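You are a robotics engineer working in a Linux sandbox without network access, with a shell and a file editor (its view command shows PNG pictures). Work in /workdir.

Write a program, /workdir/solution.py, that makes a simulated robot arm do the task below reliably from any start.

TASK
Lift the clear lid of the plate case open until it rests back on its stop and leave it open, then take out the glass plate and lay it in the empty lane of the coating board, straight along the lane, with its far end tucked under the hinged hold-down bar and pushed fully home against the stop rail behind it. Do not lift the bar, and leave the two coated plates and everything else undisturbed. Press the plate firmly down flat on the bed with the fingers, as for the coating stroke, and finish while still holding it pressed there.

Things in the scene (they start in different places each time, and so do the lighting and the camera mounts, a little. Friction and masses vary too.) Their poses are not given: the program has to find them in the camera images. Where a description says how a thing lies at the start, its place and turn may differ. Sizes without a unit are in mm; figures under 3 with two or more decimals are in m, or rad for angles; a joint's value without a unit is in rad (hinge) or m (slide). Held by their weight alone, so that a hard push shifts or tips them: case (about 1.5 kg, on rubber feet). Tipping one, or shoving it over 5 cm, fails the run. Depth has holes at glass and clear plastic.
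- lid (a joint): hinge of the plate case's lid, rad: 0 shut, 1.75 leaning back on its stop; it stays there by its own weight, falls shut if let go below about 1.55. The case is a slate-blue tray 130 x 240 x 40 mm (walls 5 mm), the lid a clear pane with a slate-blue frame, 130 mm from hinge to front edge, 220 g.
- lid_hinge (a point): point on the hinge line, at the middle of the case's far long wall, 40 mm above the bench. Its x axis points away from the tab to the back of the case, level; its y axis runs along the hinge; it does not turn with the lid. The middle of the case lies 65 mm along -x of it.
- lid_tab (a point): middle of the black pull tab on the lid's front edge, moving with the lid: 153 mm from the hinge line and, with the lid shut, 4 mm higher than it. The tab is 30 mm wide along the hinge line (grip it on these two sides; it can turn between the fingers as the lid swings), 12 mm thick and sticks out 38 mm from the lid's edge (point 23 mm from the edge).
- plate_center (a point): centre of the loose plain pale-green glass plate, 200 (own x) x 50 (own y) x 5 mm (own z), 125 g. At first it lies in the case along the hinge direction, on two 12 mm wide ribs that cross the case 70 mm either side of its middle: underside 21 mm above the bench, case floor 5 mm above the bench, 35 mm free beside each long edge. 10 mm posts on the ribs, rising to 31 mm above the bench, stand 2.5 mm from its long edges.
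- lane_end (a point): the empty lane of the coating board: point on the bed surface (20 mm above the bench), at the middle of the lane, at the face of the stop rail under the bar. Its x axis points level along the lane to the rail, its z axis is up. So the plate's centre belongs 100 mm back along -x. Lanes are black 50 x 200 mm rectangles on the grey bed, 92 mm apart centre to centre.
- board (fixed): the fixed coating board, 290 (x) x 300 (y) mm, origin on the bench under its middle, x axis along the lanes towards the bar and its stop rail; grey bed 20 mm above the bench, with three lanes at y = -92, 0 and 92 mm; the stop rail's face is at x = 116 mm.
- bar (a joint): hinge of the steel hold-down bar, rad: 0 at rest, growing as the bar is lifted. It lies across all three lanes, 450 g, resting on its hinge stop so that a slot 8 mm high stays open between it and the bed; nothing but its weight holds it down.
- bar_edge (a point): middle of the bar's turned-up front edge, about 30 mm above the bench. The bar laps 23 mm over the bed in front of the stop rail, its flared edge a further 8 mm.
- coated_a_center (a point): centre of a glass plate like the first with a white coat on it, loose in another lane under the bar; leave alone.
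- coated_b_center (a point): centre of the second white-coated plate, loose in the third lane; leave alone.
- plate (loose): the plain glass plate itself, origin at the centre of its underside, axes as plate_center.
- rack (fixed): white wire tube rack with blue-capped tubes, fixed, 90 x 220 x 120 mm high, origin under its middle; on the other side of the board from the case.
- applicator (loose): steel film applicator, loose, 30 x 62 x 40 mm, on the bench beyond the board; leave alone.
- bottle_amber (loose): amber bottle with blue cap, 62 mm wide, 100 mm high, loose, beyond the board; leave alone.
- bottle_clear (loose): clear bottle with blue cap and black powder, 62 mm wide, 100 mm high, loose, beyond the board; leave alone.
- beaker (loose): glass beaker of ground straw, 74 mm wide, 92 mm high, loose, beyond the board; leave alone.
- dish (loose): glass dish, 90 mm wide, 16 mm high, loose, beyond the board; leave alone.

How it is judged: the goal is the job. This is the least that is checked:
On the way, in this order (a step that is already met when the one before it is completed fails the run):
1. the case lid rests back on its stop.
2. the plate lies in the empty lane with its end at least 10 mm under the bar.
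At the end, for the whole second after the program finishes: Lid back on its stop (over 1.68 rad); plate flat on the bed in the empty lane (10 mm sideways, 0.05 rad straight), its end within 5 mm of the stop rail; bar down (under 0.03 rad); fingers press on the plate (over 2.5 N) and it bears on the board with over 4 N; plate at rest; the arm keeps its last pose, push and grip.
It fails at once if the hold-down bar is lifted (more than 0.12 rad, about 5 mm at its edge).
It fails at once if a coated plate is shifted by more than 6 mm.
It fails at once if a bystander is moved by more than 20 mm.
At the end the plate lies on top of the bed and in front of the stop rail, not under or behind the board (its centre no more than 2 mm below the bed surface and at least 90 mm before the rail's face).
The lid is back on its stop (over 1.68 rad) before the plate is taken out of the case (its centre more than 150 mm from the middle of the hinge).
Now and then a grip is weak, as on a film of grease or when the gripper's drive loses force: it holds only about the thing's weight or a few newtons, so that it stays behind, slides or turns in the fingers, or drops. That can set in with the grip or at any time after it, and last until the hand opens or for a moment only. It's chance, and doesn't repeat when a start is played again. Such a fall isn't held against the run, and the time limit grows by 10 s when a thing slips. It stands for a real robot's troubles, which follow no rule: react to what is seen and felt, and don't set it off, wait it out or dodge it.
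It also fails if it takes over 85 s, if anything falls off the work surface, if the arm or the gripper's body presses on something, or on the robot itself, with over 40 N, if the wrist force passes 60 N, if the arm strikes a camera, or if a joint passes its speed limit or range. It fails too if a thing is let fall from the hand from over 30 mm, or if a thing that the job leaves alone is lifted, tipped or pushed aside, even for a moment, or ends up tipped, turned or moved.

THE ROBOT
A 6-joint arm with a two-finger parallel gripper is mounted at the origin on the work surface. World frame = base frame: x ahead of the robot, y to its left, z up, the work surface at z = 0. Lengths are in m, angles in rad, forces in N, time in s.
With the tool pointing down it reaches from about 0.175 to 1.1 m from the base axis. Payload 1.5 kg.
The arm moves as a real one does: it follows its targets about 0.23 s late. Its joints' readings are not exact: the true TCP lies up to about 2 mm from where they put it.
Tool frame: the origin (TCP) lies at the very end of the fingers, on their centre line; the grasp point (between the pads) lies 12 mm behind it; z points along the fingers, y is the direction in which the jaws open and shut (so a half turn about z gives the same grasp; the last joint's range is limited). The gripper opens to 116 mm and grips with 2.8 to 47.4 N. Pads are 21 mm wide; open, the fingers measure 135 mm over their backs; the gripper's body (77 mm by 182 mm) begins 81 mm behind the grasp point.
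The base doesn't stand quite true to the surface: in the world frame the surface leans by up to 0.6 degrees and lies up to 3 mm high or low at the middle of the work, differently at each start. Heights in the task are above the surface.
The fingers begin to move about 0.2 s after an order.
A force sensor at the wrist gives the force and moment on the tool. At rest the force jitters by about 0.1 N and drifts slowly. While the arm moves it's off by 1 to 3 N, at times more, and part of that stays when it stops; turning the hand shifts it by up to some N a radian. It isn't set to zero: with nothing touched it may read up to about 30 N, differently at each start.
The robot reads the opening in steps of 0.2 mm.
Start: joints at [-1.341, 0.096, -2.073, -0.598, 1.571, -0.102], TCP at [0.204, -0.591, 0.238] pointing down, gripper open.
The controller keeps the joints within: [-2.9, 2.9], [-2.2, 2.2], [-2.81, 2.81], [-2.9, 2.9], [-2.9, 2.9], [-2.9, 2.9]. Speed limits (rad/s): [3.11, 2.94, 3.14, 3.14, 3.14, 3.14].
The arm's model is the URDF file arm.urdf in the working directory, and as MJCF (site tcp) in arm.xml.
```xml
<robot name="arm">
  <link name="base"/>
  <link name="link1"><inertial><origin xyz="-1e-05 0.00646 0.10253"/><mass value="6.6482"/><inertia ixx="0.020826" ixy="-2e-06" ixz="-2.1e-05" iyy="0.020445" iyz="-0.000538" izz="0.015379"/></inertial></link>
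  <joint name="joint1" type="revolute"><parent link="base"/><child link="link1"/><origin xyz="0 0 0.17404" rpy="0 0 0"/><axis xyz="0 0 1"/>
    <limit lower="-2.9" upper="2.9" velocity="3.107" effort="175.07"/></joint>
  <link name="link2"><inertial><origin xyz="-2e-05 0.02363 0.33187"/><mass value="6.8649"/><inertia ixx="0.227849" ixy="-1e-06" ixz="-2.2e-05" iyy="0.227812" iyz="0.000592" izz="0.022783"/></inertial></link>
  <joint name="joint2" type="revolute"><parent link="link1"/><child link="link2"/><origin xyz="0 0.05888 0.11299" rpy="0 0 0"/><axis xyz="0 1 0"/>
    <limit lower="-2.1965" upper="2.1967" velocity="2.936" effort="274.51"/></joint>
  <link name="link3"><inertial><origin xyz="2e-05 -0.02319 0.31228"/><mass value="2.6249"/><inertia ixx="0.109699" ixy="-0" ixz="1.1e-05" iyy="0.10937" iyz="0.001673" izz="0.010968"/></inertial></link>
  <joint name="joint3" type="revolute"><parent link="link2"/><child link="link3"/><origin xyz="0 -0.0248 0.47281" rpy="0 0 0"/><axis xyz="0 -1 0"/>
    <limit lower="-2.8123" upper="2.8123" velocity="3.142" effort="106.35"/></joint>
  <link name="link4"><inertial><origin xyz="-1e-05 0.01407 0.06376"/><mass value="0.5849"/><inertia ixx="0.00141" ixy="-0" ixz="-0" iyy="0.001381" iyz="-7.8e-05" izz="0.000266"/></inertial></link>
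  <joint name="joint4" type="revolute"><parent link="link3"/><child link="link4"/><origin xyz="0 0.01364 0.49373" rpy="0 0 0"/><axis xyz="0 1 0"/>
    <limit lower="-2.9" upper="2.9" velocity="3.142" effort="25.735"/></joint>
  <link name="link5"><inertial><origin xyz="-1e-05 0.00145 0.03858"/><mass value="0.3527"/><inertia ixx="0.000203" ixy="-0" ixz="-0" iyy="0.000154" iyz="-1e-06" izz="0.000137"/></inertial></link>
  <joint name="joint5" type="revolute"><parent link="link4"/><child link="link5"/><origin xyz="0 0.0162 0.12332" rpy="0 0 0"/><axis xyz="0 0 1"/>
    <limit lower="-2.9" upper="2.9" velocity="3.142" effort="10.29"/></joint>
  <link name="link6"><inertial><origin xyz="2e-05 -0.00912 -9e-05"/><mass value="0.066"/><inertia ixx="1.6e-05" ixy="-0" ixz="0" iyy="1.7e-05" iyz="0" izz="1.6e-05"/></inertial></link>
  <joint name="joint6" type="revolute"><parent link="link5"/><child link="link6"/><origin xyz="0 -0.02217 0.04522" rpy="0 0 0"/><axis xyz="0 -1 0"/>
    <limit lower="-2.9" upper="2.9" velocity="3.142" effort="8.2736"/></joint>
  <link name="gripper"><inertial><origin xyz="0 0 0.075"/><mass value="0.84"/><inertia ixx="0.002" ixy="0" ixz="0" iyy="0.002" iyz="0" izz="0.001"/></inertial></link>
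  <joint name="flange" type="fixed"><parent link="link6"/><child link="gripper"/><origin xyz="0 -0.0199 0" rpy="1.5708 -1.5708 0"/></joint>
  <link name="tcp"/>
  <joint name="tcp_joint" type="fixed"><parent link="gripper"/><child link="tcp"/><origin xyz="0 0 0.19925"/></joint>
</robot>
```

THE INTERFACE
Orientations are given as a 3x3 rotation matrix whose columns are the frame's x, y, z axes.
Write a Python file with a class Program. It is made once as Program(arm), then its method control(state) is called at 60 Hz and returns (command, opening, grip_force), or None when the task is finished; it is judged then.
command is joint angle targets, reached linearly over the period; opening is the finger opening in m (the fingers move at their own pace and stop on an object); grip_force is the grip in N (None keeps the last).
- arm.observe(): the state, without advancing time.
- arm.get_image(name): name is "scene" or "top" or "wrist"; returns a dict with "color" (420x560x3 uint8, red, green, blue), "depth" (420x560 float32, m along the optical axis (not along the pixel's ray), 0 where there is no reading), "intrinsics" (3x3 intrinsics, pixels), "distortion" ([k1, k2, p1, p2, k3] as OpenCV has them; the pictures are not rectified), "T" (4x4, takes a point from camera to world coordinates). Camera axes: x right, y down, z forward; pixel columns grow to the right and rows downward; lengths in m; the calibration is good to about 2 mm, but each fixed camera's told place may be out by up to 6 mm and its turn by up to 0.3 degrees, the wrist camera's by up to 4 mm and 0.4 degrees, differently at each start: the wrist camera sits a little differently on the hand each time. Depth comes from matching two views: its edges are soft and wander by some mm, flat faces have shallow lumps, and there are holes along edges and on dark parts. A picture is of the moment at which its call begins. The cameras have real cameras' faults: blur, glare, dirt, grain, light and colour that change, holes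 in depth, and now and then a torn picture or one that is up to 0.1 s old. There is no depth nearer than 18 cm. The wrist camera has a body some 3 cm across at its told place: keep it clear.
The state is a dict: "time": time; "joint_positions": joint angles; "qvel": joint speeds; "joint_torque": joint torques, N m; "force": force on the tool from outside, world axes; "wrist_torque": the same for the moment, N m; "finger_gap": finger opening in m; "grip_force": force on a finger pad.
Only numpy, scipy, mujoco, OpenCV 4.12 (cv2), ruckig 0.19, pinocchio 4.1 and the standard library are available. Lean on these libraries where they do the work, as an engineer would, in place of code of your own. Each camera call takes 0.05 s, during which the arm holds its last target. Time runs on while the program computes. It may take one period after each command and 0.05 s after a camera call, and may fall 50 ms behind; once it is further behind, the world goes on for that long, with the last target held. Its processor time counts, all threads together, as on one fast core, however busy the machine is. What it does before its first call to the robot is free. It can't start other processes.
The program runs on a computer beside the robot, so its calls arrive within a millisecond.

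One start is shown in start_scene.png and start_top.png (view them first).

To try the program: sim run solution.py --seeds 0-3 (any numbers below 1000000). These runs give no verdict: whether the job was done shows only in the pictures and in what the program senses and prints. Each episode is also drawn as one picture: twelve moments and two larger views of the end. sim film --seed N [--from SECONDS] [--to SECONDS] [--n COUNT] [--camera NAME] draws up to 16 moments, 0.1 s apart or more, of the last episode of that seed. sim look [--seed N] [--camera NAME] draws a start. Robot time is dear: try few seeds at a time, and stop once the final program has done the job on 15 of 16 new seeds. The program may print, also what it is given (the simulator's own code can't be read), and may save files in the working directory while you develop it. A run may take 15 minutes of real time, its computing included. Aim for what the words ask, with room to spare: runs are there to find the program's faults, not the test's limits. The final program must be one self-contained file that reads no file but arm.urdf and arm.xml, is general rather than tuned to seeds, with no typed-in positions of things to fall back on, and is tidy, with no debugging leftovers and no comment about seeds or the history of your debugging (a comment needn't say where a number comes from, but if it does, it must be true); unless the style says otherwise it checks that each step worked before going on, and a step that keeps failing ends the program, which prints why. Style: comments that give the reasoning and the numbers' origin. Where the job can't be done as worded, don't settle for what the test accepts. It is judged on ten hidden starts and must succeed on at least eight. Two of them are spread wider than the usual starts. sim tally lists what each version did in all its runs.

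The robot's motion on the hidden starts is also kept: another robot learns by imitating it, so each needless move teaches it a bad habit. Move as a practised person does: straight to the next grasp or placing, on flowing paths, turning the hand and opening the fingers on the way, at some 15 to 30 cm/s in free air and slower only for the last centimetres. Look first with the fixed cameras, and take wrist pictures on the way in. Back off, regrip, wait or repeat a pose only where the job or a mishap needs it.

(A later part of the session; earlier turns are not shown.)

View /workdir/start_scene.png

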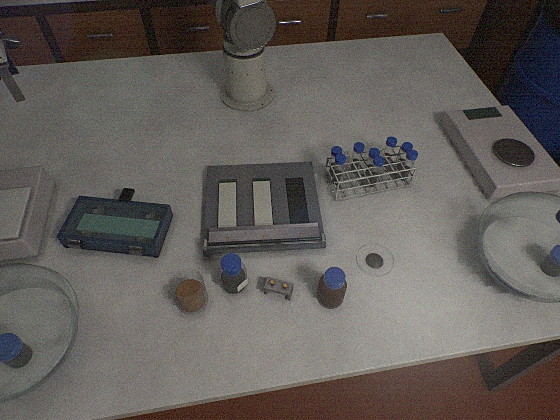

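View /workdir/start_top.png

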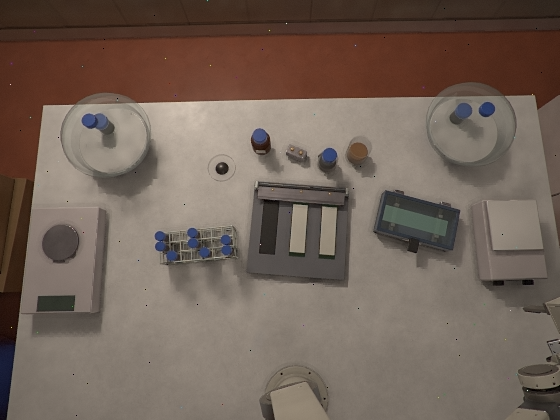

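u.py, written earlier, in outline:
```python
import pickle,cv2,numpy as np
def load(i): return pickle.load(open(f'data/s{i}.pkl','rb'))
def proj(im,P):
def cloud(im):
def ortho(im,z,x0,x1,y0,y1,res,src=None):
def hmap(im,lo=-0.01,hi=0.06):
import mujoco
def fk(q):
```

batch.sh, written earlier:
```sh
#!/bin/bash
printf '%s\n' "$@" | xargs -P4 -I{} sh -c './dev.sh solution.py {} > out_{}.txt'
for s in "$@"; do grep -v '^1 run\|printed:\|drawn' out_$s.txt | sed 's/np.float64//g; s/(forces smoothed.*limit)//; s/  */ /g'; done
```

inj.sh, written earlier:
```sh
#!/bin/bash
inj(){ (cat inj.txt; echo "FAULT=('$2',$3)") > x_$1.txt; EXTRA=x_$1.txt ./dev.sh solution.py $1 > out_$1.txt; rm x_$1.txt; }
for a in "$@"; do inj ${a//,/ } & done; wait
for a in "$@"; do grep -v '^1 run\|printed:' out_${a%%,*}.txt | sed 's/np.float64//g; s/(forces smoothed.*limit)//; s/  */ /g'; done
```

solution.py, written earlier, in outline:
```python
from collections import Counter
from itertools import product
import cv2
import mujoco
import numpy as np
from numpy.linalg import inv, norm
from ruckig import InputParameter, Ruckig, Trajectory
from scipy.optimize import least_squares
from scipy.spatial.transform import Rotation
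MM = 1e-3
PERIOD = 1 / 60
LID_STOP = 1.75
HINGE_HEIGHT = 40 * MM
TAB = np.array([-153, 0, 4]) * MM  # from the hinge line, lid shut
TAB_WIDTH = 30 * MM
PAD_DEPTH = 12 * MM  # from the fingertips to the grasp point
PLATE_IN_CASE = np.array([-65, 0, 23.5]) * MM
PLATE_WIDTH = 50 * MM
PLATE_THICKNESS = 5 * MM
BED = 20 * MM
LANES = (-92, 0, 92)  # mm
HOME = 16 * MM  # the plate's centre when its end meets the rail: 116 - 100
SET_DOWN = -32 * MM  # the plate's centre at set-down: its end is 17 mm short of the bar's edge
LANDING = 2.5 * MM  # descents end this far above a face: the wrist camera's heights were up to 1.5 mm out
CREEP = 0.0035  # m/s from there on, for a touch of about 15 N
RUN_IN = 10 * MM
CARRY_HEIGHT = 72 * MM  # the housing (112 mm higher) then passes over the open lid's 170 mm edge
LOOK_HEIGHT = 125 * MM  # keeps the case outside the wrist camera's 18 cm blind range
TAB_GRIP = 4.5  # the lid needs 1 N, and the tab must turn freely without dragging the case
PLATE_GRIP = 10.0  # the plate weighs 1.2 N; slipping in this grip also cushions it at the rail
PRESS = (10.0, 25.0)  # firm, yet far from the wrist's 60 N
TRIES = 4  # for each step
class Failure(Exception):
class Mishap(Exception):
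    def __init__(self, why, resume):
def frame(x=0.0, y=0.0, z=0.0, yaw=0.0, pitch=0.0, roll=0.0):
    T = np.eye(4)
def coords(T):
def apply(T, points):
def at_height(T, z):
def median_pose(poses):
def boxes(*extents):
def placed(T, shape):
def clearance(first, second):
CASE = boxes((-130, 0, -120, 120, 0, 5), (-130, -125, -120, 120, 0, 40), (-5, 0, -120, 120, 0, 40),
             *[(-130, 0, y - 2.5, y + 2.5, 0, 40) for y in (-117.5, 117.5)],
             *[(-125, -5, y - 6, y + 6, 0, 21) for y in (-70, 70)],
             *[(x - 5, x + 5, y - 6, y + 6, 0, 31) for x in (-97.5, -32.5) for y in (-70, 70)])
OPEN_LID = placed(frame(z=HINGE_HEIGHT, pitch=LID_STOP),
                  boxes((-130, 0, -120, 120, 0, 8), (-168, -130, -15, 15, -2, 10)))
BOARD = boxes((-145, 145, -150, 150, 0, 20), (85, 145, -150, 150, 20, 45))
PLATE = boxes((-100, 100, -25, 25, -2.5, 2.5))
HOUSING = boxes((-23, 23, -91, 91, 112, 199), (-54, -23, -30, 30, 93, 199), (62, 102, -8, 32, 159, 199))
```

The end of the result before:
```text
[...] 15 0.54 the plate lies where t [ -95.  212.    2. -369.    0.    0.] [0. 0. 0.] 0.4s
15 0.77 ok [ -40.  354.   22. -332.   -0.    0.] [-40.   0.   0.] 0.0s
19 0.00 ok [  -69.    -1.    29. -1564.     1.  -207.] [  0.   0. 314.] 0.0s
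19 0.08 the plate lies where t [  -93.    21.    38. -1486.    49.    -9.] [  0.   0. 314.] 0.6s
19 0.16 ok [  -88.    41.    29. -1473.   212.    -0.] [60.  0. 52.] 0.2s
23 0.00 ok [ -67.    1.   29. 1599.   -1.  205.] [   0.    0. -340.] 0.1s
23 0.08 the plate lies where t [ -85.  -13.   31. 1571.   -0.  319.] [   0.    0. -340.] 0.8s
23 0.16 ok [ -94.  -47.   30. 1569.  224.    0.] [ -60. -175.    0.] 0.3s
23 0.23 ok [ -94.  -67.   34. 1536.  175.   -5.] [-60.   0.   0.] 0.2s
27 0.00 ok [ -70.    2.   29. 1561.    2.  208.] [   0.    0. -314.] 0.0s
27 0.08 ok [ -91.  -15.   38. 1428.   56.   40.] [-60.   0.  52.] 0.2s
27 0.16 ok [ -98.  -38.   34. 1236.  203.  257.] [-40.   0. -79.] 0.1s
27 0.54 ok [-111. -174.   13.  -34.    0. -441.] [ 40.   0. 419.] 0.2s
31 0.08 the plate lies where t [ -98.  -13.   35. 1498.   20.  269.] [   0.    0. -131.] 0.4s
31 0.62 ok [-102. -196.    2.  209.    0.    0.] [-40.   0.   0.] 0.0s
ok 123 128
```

```bash
cd /workdir; ./inj.sh 11,plate,.02 12,plate,.25 14,plate,.5 15,plate,.9
```

```text
seed 11: ran (28.67 s, 0.11 s of it while the program computed)
 peaks : {'wrist_N': 18.95, 'joint_speed': 0.5}
 2.19 refine [ 1.8 4. -2.3 5.7 0. 0. ] [((1.0), (-2.3)), ((1.0), (-2.3)), ((1.0), (-2.3))] z=102
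 grasp [ 0. 0.8 -5.9 0. 0. 130.9] 0.07 plate [ 476. -402. 21. -1981. 0. 0.]
 8.16 refine [-1.1 -0.8 0.2 -1.9 0. 0. ] [((1.0), (21.4)), ((1.0), (21.4)), ((1.0), (21.4))] z=108
 grasp [ 0. 0.8 -5.9 0. 0. 130.9] 0.07 plate [ 476. -401. 21. -1983. 0. 0.]
 10.31 INJECT
 At 10.7 s: the plate slipped out of the fingers; trying again
 grasp [ 0. 3.2 -9.7 0. 0. 314.2] 0.07 plate [ 473. -393. 27. -1977. 4. -231.]
 13.31 refine [-0. -0.4 0.1 -0.7 -0.4 -1.3] [((1.0), (27.4)), ((1.0), (27.2)), ((1.0), (27.5))] z=125
 grasp [ 0. 3.2 -9.7 0. 0. 314.2] 0.07 plate [ 472. -392. 27. -1977. 4. -233.]
 20.57 refine [ 0.6 -0.1 0.7 6.8 0. 0. ] [((0.99), (-1.7)), ((0.93), (-1.6)), ((0.97), (-1.5))] z=64
 21.68 laid; held [ -0.4 -0.2 10.3 -1.7 -0.5 -314.2]
 bed error 0.8
 25.31 home: hand-hold_at [18.6 -0.1 1.4]
 on bed [16. 0.2 -0.2]
 Done at 27.2 s: plate home, pressed with 13 N
 press height [18.1 -0.2 5.1] mount score 1.0
seed 11 drawn, picture: /workdir/pics/film_59_11.png
seed 12: ran (30.92 s, 0.12 s of it while the program computed)
 peaks : {'wrist_N': 20.28, 'joint_speed': 0.5}
 4.47 refine [-3.2 0.7 0.5 8.2 0. 0. ] [((1.0), (0.4)), ((1.0), (0.4)), ((1.0), (0.5))] z=102
 grasp [ 0. -0.8 -5.9 0. 0. -130.9] 0.07 plate [ 531. 369. 24. 1624. 0. 0.]
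 10.45 refine [-6.7 1.5 -0.2 2.7 0. 0. ] [((1.0), (23.6)), ((1.0), (23.7)), ((1.0), (23.8))] z=108
 grasp [ 0. -0.8 -5.9 0. 0. -130.9] 0.07 plate [ 530. 362. 24. 1627. 0. 0.]
 12.92 INJECT
 At 13.4 s: the plate slipped out of the fingers; trying again
 grasp [ 0.3 0.1 -1.8 0. -174.5 52.4] 0.07 plate [503. 302. 36. 776. 254. 153.]
 16.28 refine [ 0.3 -0.2 0.2 -0.4 -14.3 -15.8] [((1.0), (36.6)), ((1.0), (36.2)), ((1.0), (36.2))] z=125
 grasp [ 0.5 0.3 -3. 0. -174.5 104.7] 0.07 plate [503. 302. 37. 773. 240. 137.]
 22.88 refine [ 0.3 -1.5 0.4 7.1 0. 0. ] [((0.88), (0.8)), ((0.99), (0.9)), ((0.99), (0.9))] z=84
 24.00 laid; held [ 0.3 0.2 3. -19.4 173.5 -106.5]
 bed error 1.2
 27.52 home: hand-hold_at [17.7 -0.2 1.2]
 on bed [16. 0.1 -1.1]
 Done at 29.5 s: plate home, pressed with 11 N
 press height [17. -0.2 4.8] mount score 0.9
seed 12 drawn, picture: /workdir/pics/film_61_12.png
seed 14: ran (16.74 s, 0.47 s of it while the program computed)
 peaks : {'wrist_N': 6.26, 'joint_speed': 0.5}
 4.44 refine [-2. -2.6 -0.1 5.3 0. 0. ] [((1.0), (-0.1)), ((1.0), (-0.1)), ((1.0), (-0.2))] z=102
 grasp [ 0. -0.8 -5.9 0. 0. -130.9] 0.07 plate [ 381. 419. 23. 2060. 0. 0.]
 10.41 refine [ 1.5 2.4 -0.1 4. 0. 0. ] [((1.0), (23.3)), ((1.0), (23.3)), ((1.0), (23.2))] z=108
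 grasp [ 0. -0.6 -6. 0. 0. -104.7] 0.07 plate [ 378. 419. 23. 2064. 0. 0.]
 13.31 INJECT
 At 13.7 s: the plate slipped out of the fingers; trying again
 Stopped at 14.9 s: the plate lies where the fingers cannot get round it
seed 14 drawn, picture: /workdir/pics/film_60_14.png
seed 15: ran (15.26 s, 0.51 s of it while the program computed)
 peaks : {'wrist_N': 7.76, 'joint_speed': 0.49}
 2.27 refine [2.1 0.6 3.3 9.4 0. 0. ] [((1.0), (3.3)), ((1.0), (3.3)), ((1.0), (3.3))] z=102
 grasp [ 0. 0.8 -5.9 0. 0. 130.9] 0.07 plate [ 509. -360. 27. -1380. 0. 0.]
 8.23 refine [-3.8 0.5 0. -2.6 0. 0. ] [((1.0), (26.9)), ((1.0), (26.9)), ((1.0), (26.8))] z=108
 grasp [ 0. 0.8 -5.9 0. 0. 130.9] 0.07 plate [ 509. -356. 27. -1383. 0. 0.]
 11.78 INJECT
 At 12.2 s: the plate slipped out of the fingers; trying again
 Stopped at 13.4 s: the plate lies where the fingers cannot get round it
seed 15 drawn, picture: /workdir/pics/film_58_15.png
```

```bash
cd /workdir; cat > vd.py <<'E'
from u import *
import solution as S,sys
from numpy.linalg import inv
o=[]
for tag in sys.argv[1:]:
    L,ims,keep=run(tag);W=[i for i in ims if i[0]=='wrist'];im=W[-1][2];v=S.View(im,inv(keep['bench'])@im['T']@keep['mount'])
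    T,s=S.find_plate(v);print(S.coords(inv(keep['case'])@T)*1e3,S.coords(inv(keep['board'])@T)*1e3,s)
    c=im['color'][...,::-1].copy()
    for a,b in v.project(S.apply(T,S.rectangle(-100,100,-25,25,2.5))): cv2.line(c,tuple(a.round().astype(int).tolist()),tuple(b.round().astype(int).tolist()),(0,0,255))
    o.append(np.hstack([c,hmap(im),cv2.cvtColor((v.glass()*255).astype(np.uint8),cv2.COLOR_GRAY2BGR)]))
cv2.imwrite('a.png',np.vstack(o))
E
python3 vd.py 14 15
```

View /workdir/a.png

```text
[-138.8446 -202.8785    1.3731  261.7858    5.4493   -7.2409] [-118.0403  221.98      1.3731  646.5104    5.4493   -7.2409] 0.9285714285714286
[ -20.4944  372.2636   21.5225 2770.116     5.8386   -2.9124] [ -58.6624   -8.8602   21.5225 3088.987     5.8386   -2.9124] 1.0
```

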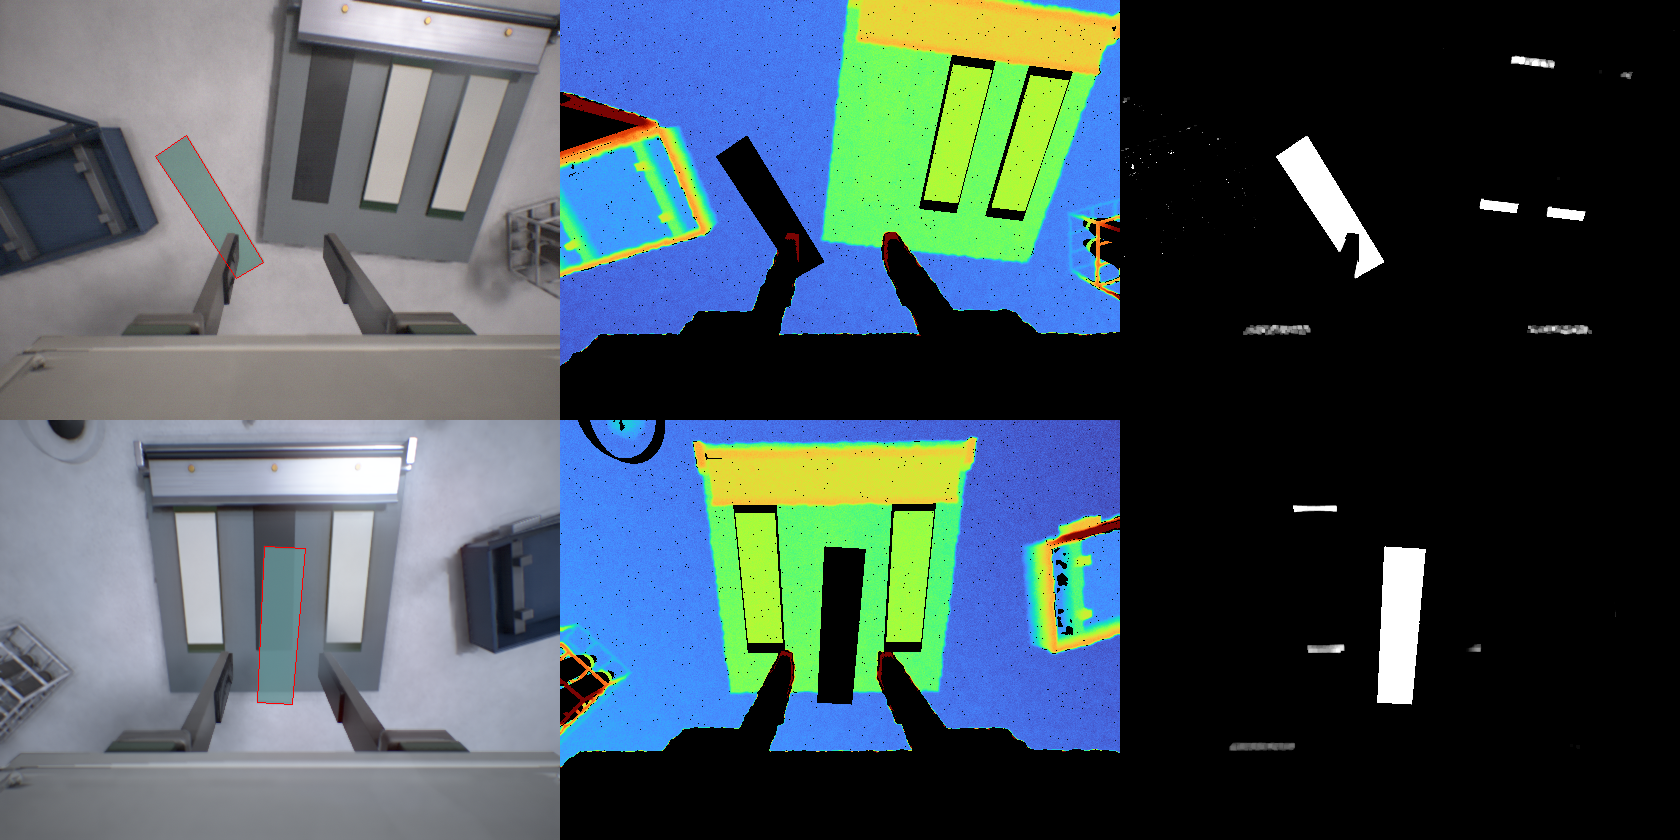

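```bash
cd /workdir && cat -n solution.py | sed -n 1,480p
```

```bash
cd /workdir && cat -n solution.py | sed -n 481,1000p
```

```bash
cd /workdir && cat inj.sh batch.sh wrap.txt; ls; cat drops.py
```

```text
     1	"""Open the plate case, lay the glass plate in the empty lane, push it home and press it down.
     2	
     3	The fixed cameras find the case and the board to within a centimetre. The wrist camera, first
     4	calibrated on the hand's own fingers, refines each target to about a millimetre on the way in.
     5	Glass and clear plastic leave sharp holes in the depth pictures, whatever the light, so most
     6	outlines are fitted to those holes.
     7	
     8	Three things shape the motion:
     9	- The gripper's housing reaches 91 mm to each side, but the plate lies 65 mm from the hinge. The
    10	  hand therefore leans away from the open lid as it takes the plate.
    11	- The plate then sits askew in the fingers and would not enter the 8 mm slot. It is set down short
    12	  of the bar, let settle flat, and gripped again for the slide.
    13	- The arm is stiff and heavy: fingertips that meet something rigid gave about 5 N for each mm/s.
    14	  So the two rigid contacts, a touch that gauges the bed and the final press, are made slowly.
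    15	  Its joints also stick for a moment when they reverse, which the moves near the bed allow for.
    16	
    17	Poses are 4x4 matrices in the bench frame: the base frame, levelled to the work surface. A hand
    18	pose has its origin at the TCP, x as the tool's, y along the jaws' travel and z up the fingers.
    19	Shapes are written in mm; everything else is in m, rad, N and s.
    20	"""
    21	from collections import Counter
    22	from itertools import product
    23	
    24	import cv2
    25	import mujoco
    26	import numpy as np
    27	from numpy.linalg import inv, norm
    28	from ruckig import InputParameter, Ruckig, Trajectory
    29	from scipy.optimize import least_squares
    30	from scipy.spatial.transform import Rotation
    31	
    32	cv2.setNumThreads(1)
    33	
    34	MM = 1e-3
    35	PERIOD = 1 / 60
    36	
    37	# From the task description.
    38	LID_STOP = 1.75
    39	HINGE_HEIGHT = 40 * MM
    40	TAB = np.array([-153, 0, 4]) * MM  # from the hinge line, lid shut
    41	TAB_WIDTH = 30 * MM
    42	PAD_DEPTH = 12 * MM  # from the fingertips to the grasp point
    43	PLATE_IN_CASE = np.array([-65, 0, 23.5]) * MM
    44	PLATE_WIDTH = 50 * MM
    45	PLATE_THICKNESS = 5 * MM
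    46	BED = 20 * MM
    47	LANES = (-92, 0, 92)  # mm
    48	HOME = 16 * MM  # the plate's centre when its end meets the rail: 116 - 100
    49	
    50	# Chosen.
    51	SET_DOWN = -32 * MM  # the plate's centre at set-down: its end is 17 mm short of the bar's edge
    52	LANDING = 2.5 * MM  # descents end this far above a face: the wrist camera's heights were up to 1.5 mm out
    53	CREEP = 0.0035  # m/s from there on, for a touch of about 15 N
    54	# The hand comes down to the bed moving forwards by this much, so that the elbow is already turning
    55	# the way the slide needs. A stuck elbow was seen to dip the fingertips by 2.4 mm.
    56	RUN_IN = 10 * MM
    57	CARRY_HEIGHT = 72 * MM  # the housing (112 mm higher) then passes over the open lid's 170 mm edge
    58	LOOK_HEIGHT = 125 * MM  # keeps the case outside the wrist camera's 18 cm blind range
    59	TAB_GRIP = 4.5  # the lid needs 1 N, and the tab must turn freely without dragging the case
    60	PLATE_GRIP = 10.0  # the plate weighs 1.2 N; slipping in this grip also cushions it at the rail
    61	PRESS = (10.0, 25.0)  # firm, yet far from the wrist's 60 N
    62	TRIES = 4  # for each step
    63	
    64	
    65	class Failure(Exception):
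    66	    """The job cannot go on."""
    67	
    68	
    69	class Mishap(Exception):
    70	    """A step did not work; the job goes on from the step `resume`."""
    71	
    72	    def __init__(self, why, resume):
    73	        super().__init__(why)
    74	        self.resume = resume
    75	
    76	
    77	# ---------------------------------------------------------------------------------- geometry
    78	
    79	def frame(x=0.0, y=0.0, z=0.0, yaw=0.0, pitch=0.0, roll=0.0):
    80	    T = np.eye(4)
    81	    T[:3, :3] = Rotation.from_euler("ZYX", [yaw, pitch, roll]).as_matrix()
    82	    T[:3, 3] = x, y, z
    83	    return T
    84	
    85	
    86	def coords(T):
    87	    """The inverse of frame()."""
    88	    return np.r_[T[:3, 3], Rotation.from_matrix(T[:3, :3]).as_euler("ZYX")]
    89	
    90	
    91	def apply(T, points):
    92	    return np.asarray(points) @ T[:3, :3].T + T[:3, 3]
    93	
    94	
    95	def at_height(T, z):
    96	    return frame(z=z - T[2, 3]) @ T
    97	
    98	
    99	def median_pose(poses):
   100	    return poses[0] @ frame(*np.median([coords(inv(poses[0]) @ T) for T in poses], axis=0))
   101	
   102	
   103	def boxes(*extents):
   104	    """Boxes (x0, x1, y0, y1, z0, z1), each as its centre and three half-edge vectors."""
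   105	    spans = np.reshape(extents, (-1, 3, 2)) * MM
   106	    return np.array([np.vstack([s.mean(1), np.diag(s[:, 1] - s[:, 0]) / 2]) for s in spans]).reshape(-1, 4, 3)
   107	
   108	
   109	def placed(T, shape):
   110	    moved = shape @ T[:3, :3].T
   111	    moved[:, 0] += T[:3, 3]
   112	    return moved
   113	
   114	
   115	def clearance(first, second):
   116	    """Least gap between two sets of boxes, by separating axes: never more than the true gap."""
   117	    a, b = np.repeat(first, len(second), 0), np.tile(second, (len(first), 1, 1))
   118	    edges = np.concatenate([a[:, 1:], b[:, 1:]], 1)
   119	    units = edges / norm(edges, axis=2, keepdims=True)
   120	    axes = np.concatenate([units, np.cross(units[:, :3, None], units[:, None, 3:]).reshape(-1, 9, 3)], 1)
   121	    size = norm(axes, axis=2)
   122	    gaps = abs(axes @ (a[:, 0] - b[:, 0])[..., None])[..., 0] - abs(axes @ edges.transpose(0, 2, 1)).sum(2)
   123	    return np.where(size > 1e-3, gaps / np.maximum(size, 1e-3), -np.inf).max(1).min()
   124	
   125	
   126	# The case's frame lies on the bench under the middle of the hinge, the lid's on the hinge line.
   127	CASE = boxes((-130, 0, -120, 120, 0, 5), (-130, -125, -120, 120, 0, 40), (-5, 0, -120, 120, 0, 40),
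   128	             *[(-130, 0, y - 2.5, y + 2.5, 0, 40) for y in (-117.5, 117.5)],
   129	             *[(-125, -5, y - 6, y + 6, 0, 21) for y in (-70, 70)],
   130	             *[(x - 5, x + 5, y - 6, y + 6, 0, 31) for x in (-97.5, -32.5) for y in (-70, 70)])
   131	OPEN_LID = placed(frame(z=HINGE_HEIGHT, pitch=LID_STOP),
   132	                  boxes((-130, 0, -120, 120, 0, 8), (-168, -130, -15, 15, -2, 10)))
   133	BOARD = boxes((-145, 145, -150, 150, 0, 20), (85, 145, -150, 150, 20, 45))
   134	PLATE = boxes((-100, 100, -25, 25, -2.5, 2.5))
   135	# Measured in the scene camera: the stated 77 x 182 mm body is a 46 mm thick housing that begins
   136	# 112 mm above the tips, and a narrow fitting on one side. The third box is the wrist camera.
   137	HOUSING = boxes((-23, 23, -91, 91, 112, 199), (-54, -23, -30, 30, 93, 199), (62, 102, -8, 32, 159, 199))
   138	
   139	
   140	# Ways to grip the plate, best first: (place along it, pitch, lean). On its ribs it needs a lean of
   141	# about 7 degrees; the rest are for a plate that has fallen. A lean of 27 degrees takes a
   142	# friction coefficient of 0.4; the pads were seen to give about 0.8.
   143	GRASPS = sorted(product(np.arange(-60, 61, 20) * MM, np.radians(np.arange(-30, 31, 10)), np.radians(np.arange(-27, 28, 1.5))),
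   144	                key=lambda g: abs(g[0]) / 0.01 + abs(g[1]) / 0.08 + abs(g[2]) / 0.12)
   145	
   146	
   147	def span(grasp):
   148	    """The plate's width between the pads in this grasp."""
   149	    return PLATE_WIDTH * abs(grasp[1, 1]) + PLATE_THICKNESS * abs(grasp[2, 1])
   150	
   151	
   152	def finger_sweep(opening):
   153	    """The room the 9.5 mm thick fingers need between this opening and the plate's edges."""
   154	    back = opening / MM / 2 + 9.5
   155	    return boxes((-10.5, 10.5, 25, back, 0, 112), (-10.5, 10.5, -back, -25, 0, 112))
   156	
   157	
   158	# ------------------------------------------------------------------------------------ vision
   159	
   160	class View:
   161	    """One picture, with the camera's pose T."""
   162	
   163	    _rays = {}
   164	
   165	    def __init__(self, image, T):
   166	        self.color, self.depth, self.T = image["color"], image["depth"], T
   167	        self.K = np.asarray(image["intrinsics"], float)
   168	        self.distortion = np.asarray(image["distortion"], float)
   169	
   170	    def project(self, points):
   171	        """Pixels of points; as cv2.projectPoints, without the cost of its Jacobian."""
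   172	        local = apply(inv(self.T), points)
   173	        x, y = (local[..., i] / np.maximum(local[..., 2], 0.01) for i in (0, 1))
   174	        k1, k2, p1, p2, k3 = self.distortion
   175	        r = x * x + y * y
   176	        radial = 1 + r * (k1 + r * (k2 + r * k3))
   177	        u = x * radial + 2 * p1 * x * y + p2 * (r + 2 * x * x)
   178	        v = y * radial + 2 * p2 * x * y + p1 * (r + 2 * y * y)
   179	        return np.stack([self.K[0, 0] * u + self.K[0, 2], self.K[1, 1] * v + self.K[1, 2]], -1)
   180	
   181	    def sample(self, signal, points):
   182	        return read_pixels(signal, self.project(points))
   183	
   184	    def cloud(self, step=1):
   185	        """The point seen by every step-th pixel, NaN where there is no depth."""
   186	        key = self.K.tobytes(), step
   187	        if key not in self._rays:
   188	            v, u = np.mgrid[:self.depth.shape[0]:step, :self.depth.shape[1]:step].astype(float)
   189	            xy = cv2.undistortPoints(np.dstack([u, v]).reshape(-1, 1, 2), self.K, self.distortion)
   190	            self._rays[key] = np.dstack([xy.reshape(*u.shape, 2), np.ones_like(u)])
   191	        depth = self.depth[::step, ::step, None]
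   192	        return apply(self.T, self._rays[key] * np.where(depth > 0, depth, np.nan))
   193	
   194	    def plane(self, level, gate, noise):
   195	        """(a, b, c) of the face z = ax + by + c that lies within `gate` of `level`, or None."""
   196	        p = self.cloud(5).reshape(-1, 3)
   197	        p = p[(abs(p[:, 2] - level) < gate) & (abs(p[:, 0] - 0.5) < 0.4) & (abs(p[:, 1]) < 0.65)]
   198	        if len(p) < 200:
   199	            return None
   200	        A = np.c_[p[:, :2], np.ones(len(p))]
   201	        error = p[:, 2] - np.percentile(p[:, 2], 35)  # below the median: things lie on the face
   202	        keep = abs(error) < 3 * noise
   203	        for _ in range(4):
   204	            plane = np.linalg.lstsq(A[keep], p[keep, 2], rcond=None)[0]
   205	            error = p[:, 2] - A @ plane
   206	            keep = abs(error) < 2.5 * error[keep].std()
   207	        return plane
   208	
   209	    def darkness(self):
   210	        grey = cv2.cvtColor(self.color, cv2.COLOR_RGB2GRAY).astype(np.float32)
   211	        return -grey / max(float(np.percentile(grey[::8, ::8], 75)), 1.0)
   212	
   213	    def holes(self):
   214	        return (self.depth == 0).astype(np.float32)
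   215	
   216	    def green(self):
   217	        """1 on the pale-green plate, 0 elsewhere. In sample pictures the plate scored 0.55 to 0.75
   218	        over the grey majority of the picture, the blue case about 0.2."""
   219	        r, g, b = cv2.split(cv2.GaussianBlur(self.color.astype(np.float32), (0, 0), 0.8))
   220	        score = 4 * (g - 0.75 * r - 0.25 * b) / (g + 20)
   221	        return np.clip((score - np.float32(np.median(score[::8, ::8])) - 0.25) / 0.2, 0, 1)
   222	
   223	    def glass(self):
   224	        """The plate's hole in the depth, told from other holes by its colour."""
   225	        return self.holes() * cv2.dilate(self.green(), np.ones((3, 3)))
   226	
   227	
   228	def read_pixels(signal, pixels):
   229	    grid = np.asarray(pixels, np.float32).reshape(-1, pixels.shape[-2], 2)
   230	    values = cv2.remap(signal, grid, None, cv2.INTER_LINEAR, borderValue=np.nan)
   231	    return values.reshape(pixels.shape[:-1])
   232	
   233	
   234	def rectangle(x0, x1, y0, y1, z):
   235	    """Sides -y, +x, +y, -x of a level rectangle, running anticlockwise."""
   236	    corners = np.array([[x0, y0, z], [x1, y0, z], [x1, y1, z], [x0, y1, z]]) * MM
   237	    return np.stack([corners, np.roll(corners, -1, 0)], 1)
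   238	
   239	
   240	def patch(x0, x1, y0, y1, z):
   241	    x, y = np.meshgrid(np.linspace(x0, x1, 7), np.linspace(y0, y1, 7))
   242	    return np.dstack([x, y, np.full_like(x, z)]) * MM
   243	
   244	
   245	def strips_of(segments):
   246	    """Cut segments into strips about 12 mm long, of five points each."""
   247	    strips = []
   248	    for a, b in segments:
   249	        count = max(1, round(norm(b - a) / (12 * MM)))
   250	        share = (np.arange(count)[:, None] + np.linspace(0.1, 0.9, 5)) / count
   251	        strips.append(a + share[..., None] * (b - a))
   252	    return np.concatenate(strips)
   253	
   254	
   255	def find_edges(view, signal, strips, reach):
   256	    """Across each strip, find the steepest fall of the signal from its left to its right.
   257	    Returns whether there is one, the strip's normal in the picture and the edge's place along it."""
   258	    pixels = view.project(strips)
   259	    along = pixels[:, -1] - pixels[:, 0]
   260	    normal = np.c_[-along[:, 1], along[:, 0]] / norm(along, axis=1)[:, None]
   261	    steps = np.arange(-reach - 1.5, reach + 1.6, 0.5)
   262	    profile = read_pixels(signal, pixels[:, :, None] + steps[:, None] * normal[:, None, None]).mean(1)
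   263	    fall = np.nan_to_num(profile[:, :-4] - profile[:, 4:])
   264	    fall[:, 1:-1] = (fall[:, :-2] + 2 * fall[:, 1:-1] + fall[:, 2:]) / 4
   265	    best = fall[:, 1:-1].argmax(1) + 1
   266	    before, peak, after = (fall[np.arange(len(best)), best + k] for k in (-1, 0, 1))
   267	    found = (peak > 0.05) & (peak >= before) & (peak >= after)
   268	    offset = steps[best + 2] + 0.25 * (after - before) / np.maximum(2 * peak - before - after, 1e-6)
   269	    return found, normal, (pixels[:, 2] * normal).sum(1) + offset
   270	
   271	
   272	def fit_outline(view, parts, guess, spread, reaches=(12, 4)):
   273	    """Move a thing until its outline lies on the picture's edges.
   274	
   275	    parts: (signal, segments) pairs, the signal being higher to the left of each segment.
   276	    spread: how far each of the guess's six coordinates may be out; 0 keeps it as it is.
   277	    reaches: search widths in pixels, coarse to fine.
   278	    Returns the pose and the share of the outline that ends within 1.5 pixels of an edge."""
   279	    spread = np.asarray(spread, float)
   280	    free = spread > 0
   281	    strips = [strips_of(segments) for _, segments in parts]
   282	    middles = np.concatenate(strips)[:, 2]
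   283	
   284	    def pose(x):
   285	        change = np.zeros(6)
   286	        change[free] = x * spread[free]
   287	        return guess @ frame(*change)
   288	
   289	    def misses(x):
   290	        return ((view.project(apply(pose(x), middles)) * normal).sum(1) - place)[found]
   291	
   292	    def residuals(x, scale):  # Cauchy loss on the edges only; the guess pulls like a spring
   293	        e = misses(x) / scale
   294	        return np.r_[np.sign(e) * np.sqrt(np.log1p(e * e)), x]
   295	
   296	    x = np.zeros(free.sum())
   297	    for reach in reaches:
   298	        edges = [find_edges(view, signal, apply(pose(x), s), reach) for (signal, _), s in zip(parts, strips)]
   299	        found, normal, place = (np.concatenate(column) for column in zip(*edges))
   300	        x = least_squares(residuals, x, args=(reach / 4,), max_nfev=6, xtol=1e-2).x
   301	    return pose(x), np.sum(abs(misses(x)) < 1.5) / len(middles)
   302	
   303	
   304	ON_THE_LEVEL = (0.01, 0.01, 0, 0.05, 0, 0)
   305	ANYHOW = (0.02, 0.02, 0.02, 0.1, 0.3, 0.3)
   306	
   307	
   308	def fit_mount(image, tool, gap):
   309	    """Correction to the wrist camera's told pose that puts the fingers where they are seen.
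   310	    The outline was measured on the average of 32 start pictures."""
   311	    y = gap / MM / 2 + 0.25  # the 0.25 mm makes the camera's heights agree with touches, on average
   312	    lines = np.array([[(10.2, y, -0.5), (-10.2, y, -0.5)], [(-10.2, y, -0.5), (-10.2, y, -50)],  # pad
   313	                      [(10.5, y + 10.3, -75), (10.5, y + 8.5, 0)], [(10.5, y + 8.5, 0), (10.5, y + 2.5, 0)],
   314	                      [(-10.5, y + 3, -55), (-10.5, y + 3, -80)]]) * MM
   315	    outline = apply(inv(image["T"]) @ tool, np.concatenate([lines, lines[:, ::-1] * [1, -1, 1]]))
   316	    view = View(image, np.eye(4))
   317	    seen, score = fit_outline(view, [(view.darkness(), outline)], np.eye(4), [0.003] * 3 + [0.004] * 3, (11, 5, 2.5))
   318	    return inv(seen), score
   319	
   320	
   321	def fit_case(view, guess):
   322	    """By the hole of the shut lid's pane, whose size was measured in wrist pictures."""
   323	    return fit_outline(view, [(view.holes(), rectangle(-119.5, -10.5, -108.5, 108.5, 46))], guess, ON_THE_LEVEL)
   324	
   325	
   326	def sees_into(view, case):
   327	    """Whether the case's floor and ribs have depth, which the shut pane would blank out. The lid
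   328	    rests only shut or on its stop. An open case gives over a thousand points."""
   329	    p = apply(inv(case), view.cloud(2)) / MM
   330	    return np.sum((abs(p[..., 0] + 65) < 52) & (abs(p[..., 1]) < 105) & (p[..., 2] < 30)) > 100
   331	
   332	
   333	def fit_board(view, guess, lane, close):
   334	    """By the lanes, which cast no shadows to mislead the fit. From close by the held plate hides
   335	    the black lane, but the coated plates' bare glass ends show, up to the bar's edge."""
   336	    dark = view.darkness()
   337	    coated = [y for y in LANES if y != lane]
   338	    parts = [(-dark, np.concatenate([rectangle(-72, 65, y - 23.3, y + 23.3, 25.5)[[0, 2, 3]] for y in coated]))]
   339	    if close:
   340	        ends = [(rectangle(-84, 0, y - 22, y + 22, 25)[3], rectangle(0, 85, y - 22, y + 22, 30)[1]) for y in coated]
   341	        parts.append((view.holes(), np.concatenate(ends)))
   342	    else:
   343	        parts.append((dark, rectangle(-84, 75, lane - 25, lane + 25, 20)[[0, 2, 3]]))
   344	    return fit_outline(view, parts, guess, ON_THE_LEVEL)
   345	
   346	
   347	def fit_plate(view, signal, guess, spread, reaches=(12, 4), start=-100, end=100):
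   348	    """By its silhouette between x = start and end (mm): a side's lower edge where the camera
   349	    sees that side, else its upper edge. Only true ends count."""
   350	    x, y, _ = apply(inv(guess), view.T[:3, 3]) / MM
   351	    side_seen = np.array([y < -25, x > 100, y > 25, x < -100])[:, None, None]
   352	    outline = np.where(side_seen, rectangle(start, end, -25, 25, -2.5), rectangle(start, end, -25, 25, 2.5))
   353	    return fit_outline(view, [(signal, outline[[True, end == 100, True, start == -100]])], guess, spread, reaches)
   354	
   355	
   356	CELL = 2 * MM
   357	MAP_X, MAP_Y = np.meshgrid(np.arange(0.1, 0.9, CELL), np.arange(-0.7, 0.7, CELL))
   358	
   359	
   360	def plan_view(view, signal, z):
   361	    """The signal as a map of the work area, true to scale for things at height z."""
   362	    return view.sample(signal, np.dstack([MAP_X, MAP_Y, np.full_like(MAP_X, z)]))
   363	
   364	
   365	def blobs(mask, close, least):
   366	    """Pose (x along the length), length and width (mm) of each patch on a map, largest first.
   367	    Gaps under `close` cells are filled, then parts narrower than `least` cells dropped."""
   368	    mask = mask.astype(np.uint8)
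   369	    for operation, size in (cv2.MORPH_CLOSE, close), (cv2.MORPH_OPEN, least):
   370	        mask = cv2.morphologyEx(mask, operation, cv2.getStructuringElement(cv2.MORPH_ELLIPSE, (size, size)))
   371	    contours = cv2.findContours(mask, cv2.RETR_EXTERNAL, cv2.CHAIN_APPROX_SIMPLE)[0]
   372	    for contour in sorted(contours, key=cv2.contourArea, reverse=True):
   373	        (u, v), size, angle = cv2.minAreaRect(contour)
   374	        yaw = np.radians(angle + (90 if size[0] < size[1] else 0))
   375	        length, width = (np.sort(size)[::-1] + 1) * CELL / MM
   376	        yield frame(MAP_X[0, 0] + u * CELL, MAP_Y[0, 0] + v * CELL, 0, yaw), length, width
   377	
   378	
   379	def find_case(view):
   380	    """The pane is a hole of about 220 x 110 mm; the black tab marks the case's front."""
   381	    dark = view.darkness()
   382	
   383	    def tab_contrast(T):
   384	        left, middle, right = (view.sample(dark, apply(T, patch(-163, -148, y - 8, y + 8, 48))).mean()
   385	                               for y in (-32, 0, 32))
   386	        return 2 * middle - left - right
   387	
   388	    for pane, length, width in blobs(plan_view(view, view.holes(), 0.046) > 0.5, 1, 9):
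   389	        if abs(length - 220) < 20 and abs(width - 110) < 15:
   390	            ways = [pane @ frame(yaw=turn) @ frame(0.065) for turn in (np.pi / 2, -np.pi / 2)]
   391	            case, score = fit_case(view, max(ways, key=tab_contrast))
   392	            if score > 0.6:
   393	                return case
   394	    return None
   395	
   396	
   397	def find_board(view):
   398	    """The bed is a raised square; the bar, higher still, marks its far side. Returns pose and lane."""
   399	    height, dark = view.cloud()[..., 2].astype(np.float32), view.darkness()
   400	    raised = plan_view(view, height, BED)
   401	    for bed, length, width in blobs((raised > 0.011) & (raised < 0.04), 7, 21):
   402	        if abs(length - 305) < 25 and abs(width - 295) < 25:
   403	            ways = [bed @ frame(yaw=k * np.pi / 2) for k in range(4)]
   404	            board = max(ways, key=lambda T: np.nanmedian(view.sample(height, apply(T, patch(95, 125, -120, 120, 33)))))
   405	            lane = max(LANES, key=lambda y: view.sample(dark, apply(board, patch(-50, 50, y - 12, y + 12, 22))).mean())
   406	            board, score = fit_board(view, board, lane, close=False)
   407	            if score > 0.6:
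   408	                return board, lane
   409	    return None
   410	
   411	
   412	def find_tall_things(view):
   413	    """Boxes around whatever could meet the carried plate: the rack, bottles, instruments."""
   414	    p = view.cloud().reshape(-1, 3)
   415	    p = p[(p[:, 2] > 0.06) & (p[:, 2] < 0.15) & (norm(p[:, :2], axis=1) > 0.2)]
   416	    cells = np.round((p[:, [1, 0]] - [MAP_Y[0, 0], MAP_X[0, 0]]) / CELL).astype(int)
   417	    mask = np.zeros(MAP_X.shape, bool)
   418	    mask[tuple(cells[((cells >= 0) & (cells < mask.shape)).all(1)].T)] = True
   419	    pad = 12  # a bottle shows only its cap, about this much narrower on each side
   420	    return [placed(T, boxes((-length / 2 - pad, length / 2 + pad, -width / 2 - pad, width / 2 + pad, 0, 120)))
   421	            for T, length, width in blobs(mask, 21, 5)]
   422	
   423	
   424	def find_plate(view):
   425	    """A plate that lies anywhere, at any slant. Returns its pose and the fit's score."""
   426	    glass = view.glass()
   427	    for T, length, width in blobs(plan_view(view, glass, 0.025) > 0.5, 3, 7):
   428	        if 130 < length < 260 and 30 < width < 75:
   429	            rough, _ = fit_plate(view, glass, at_height(T, 0.025), ANYHOW, (24, 12))
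   430	            return fit_plate(view, glass, rough, ANYHOW, (6, 3))
   431	    return None, 0.0
   432	
   433	
   434	# ------------------------------------------------------------------------------------ motion
   435	
   436	class Stroke:
   437	    """One smooth rest-to-rest movement along path(0..1), timed by ruckig."""
   438	
   439	    def __init__(self, path, speed, start):
   440	        steps = np.diff([path(s) for s in np.linspace(0, 1, 13)], axis=0)
   441	        # A radian counts as 0.2 m, which keeps the wrist near half its speed limit.
   442	        self.length = max(norm(steps[:, :3], axis=1).sum(), 0.2 * norm(steps[:, 3:], axis=1).sum(), 1e-5)
   443	        request = InputParameter(1)
   444	        request.target_position = [self.length]
   445	        request.max_velocity, request.max_acceleration, request.max_jerk = [speed], [0.8], [5.0]
   446	        self.timing = Trajectory(1)
   447	        Ruckig(1).calculate(request, self.timing)
   448	        self.path, self.start, self.end = path, start, start + self.timing.duration
   449	
   450	    def share(self, t):
   451	        return self.timing.at_time(np.clip(t - self.start, 0, self.timing.duration))[0][0] / self.length
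   452	
   453	    def offset(self, t):
   454	        return self.path(self.share(t)) - self.path(0.0)
   455	
   456	
   457	class Hand:
   458	    """Moves the hand by strokes that add up, so that one flows into the next and a correction
   459	    can be laid over a movement under way. The methods that wait are generators, one yield a period."""
   460	
   461	    TOOL = np.diag([1.0, -1.0, -1.0, 1.0])  # between the hand's frame and the tool's
   462	    SETTLE = 0.35  # the arm's 0.23 s lag, and the tail of it
   463	
   464	    def __init__(self, arm):
   465	        self.model = mujoco.MjModel.from_xml_path("arm.xml")
   466	        self.data = mujoco.MjData(self.model)
   467	        self.bench = np.eye(4)
   468	        self.state = arm.observe()
   469	        self.q = np.array(self.state["joint_positions"])
   470	        self.force = np.array(self.state["force"])
   471	        self.clock = 0.0
   472	        self.opening, self.grip = self.gap, TAB_GRIP
   473	        self.hold(coords(self.pose))
   474	
   475	    def tool(self, q):
   476	        self.data.qpos[:] = q
   477	        mujoco.mj_kinematics(self.model, self.data)
   478	        T, tcp = np.eye(4), self.data.site("tcp")
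   479	        T[:3, :3], T[:3, 3] = tcp.xmat.reshape(3, 3), tcp.xpos
   480	        return T
```

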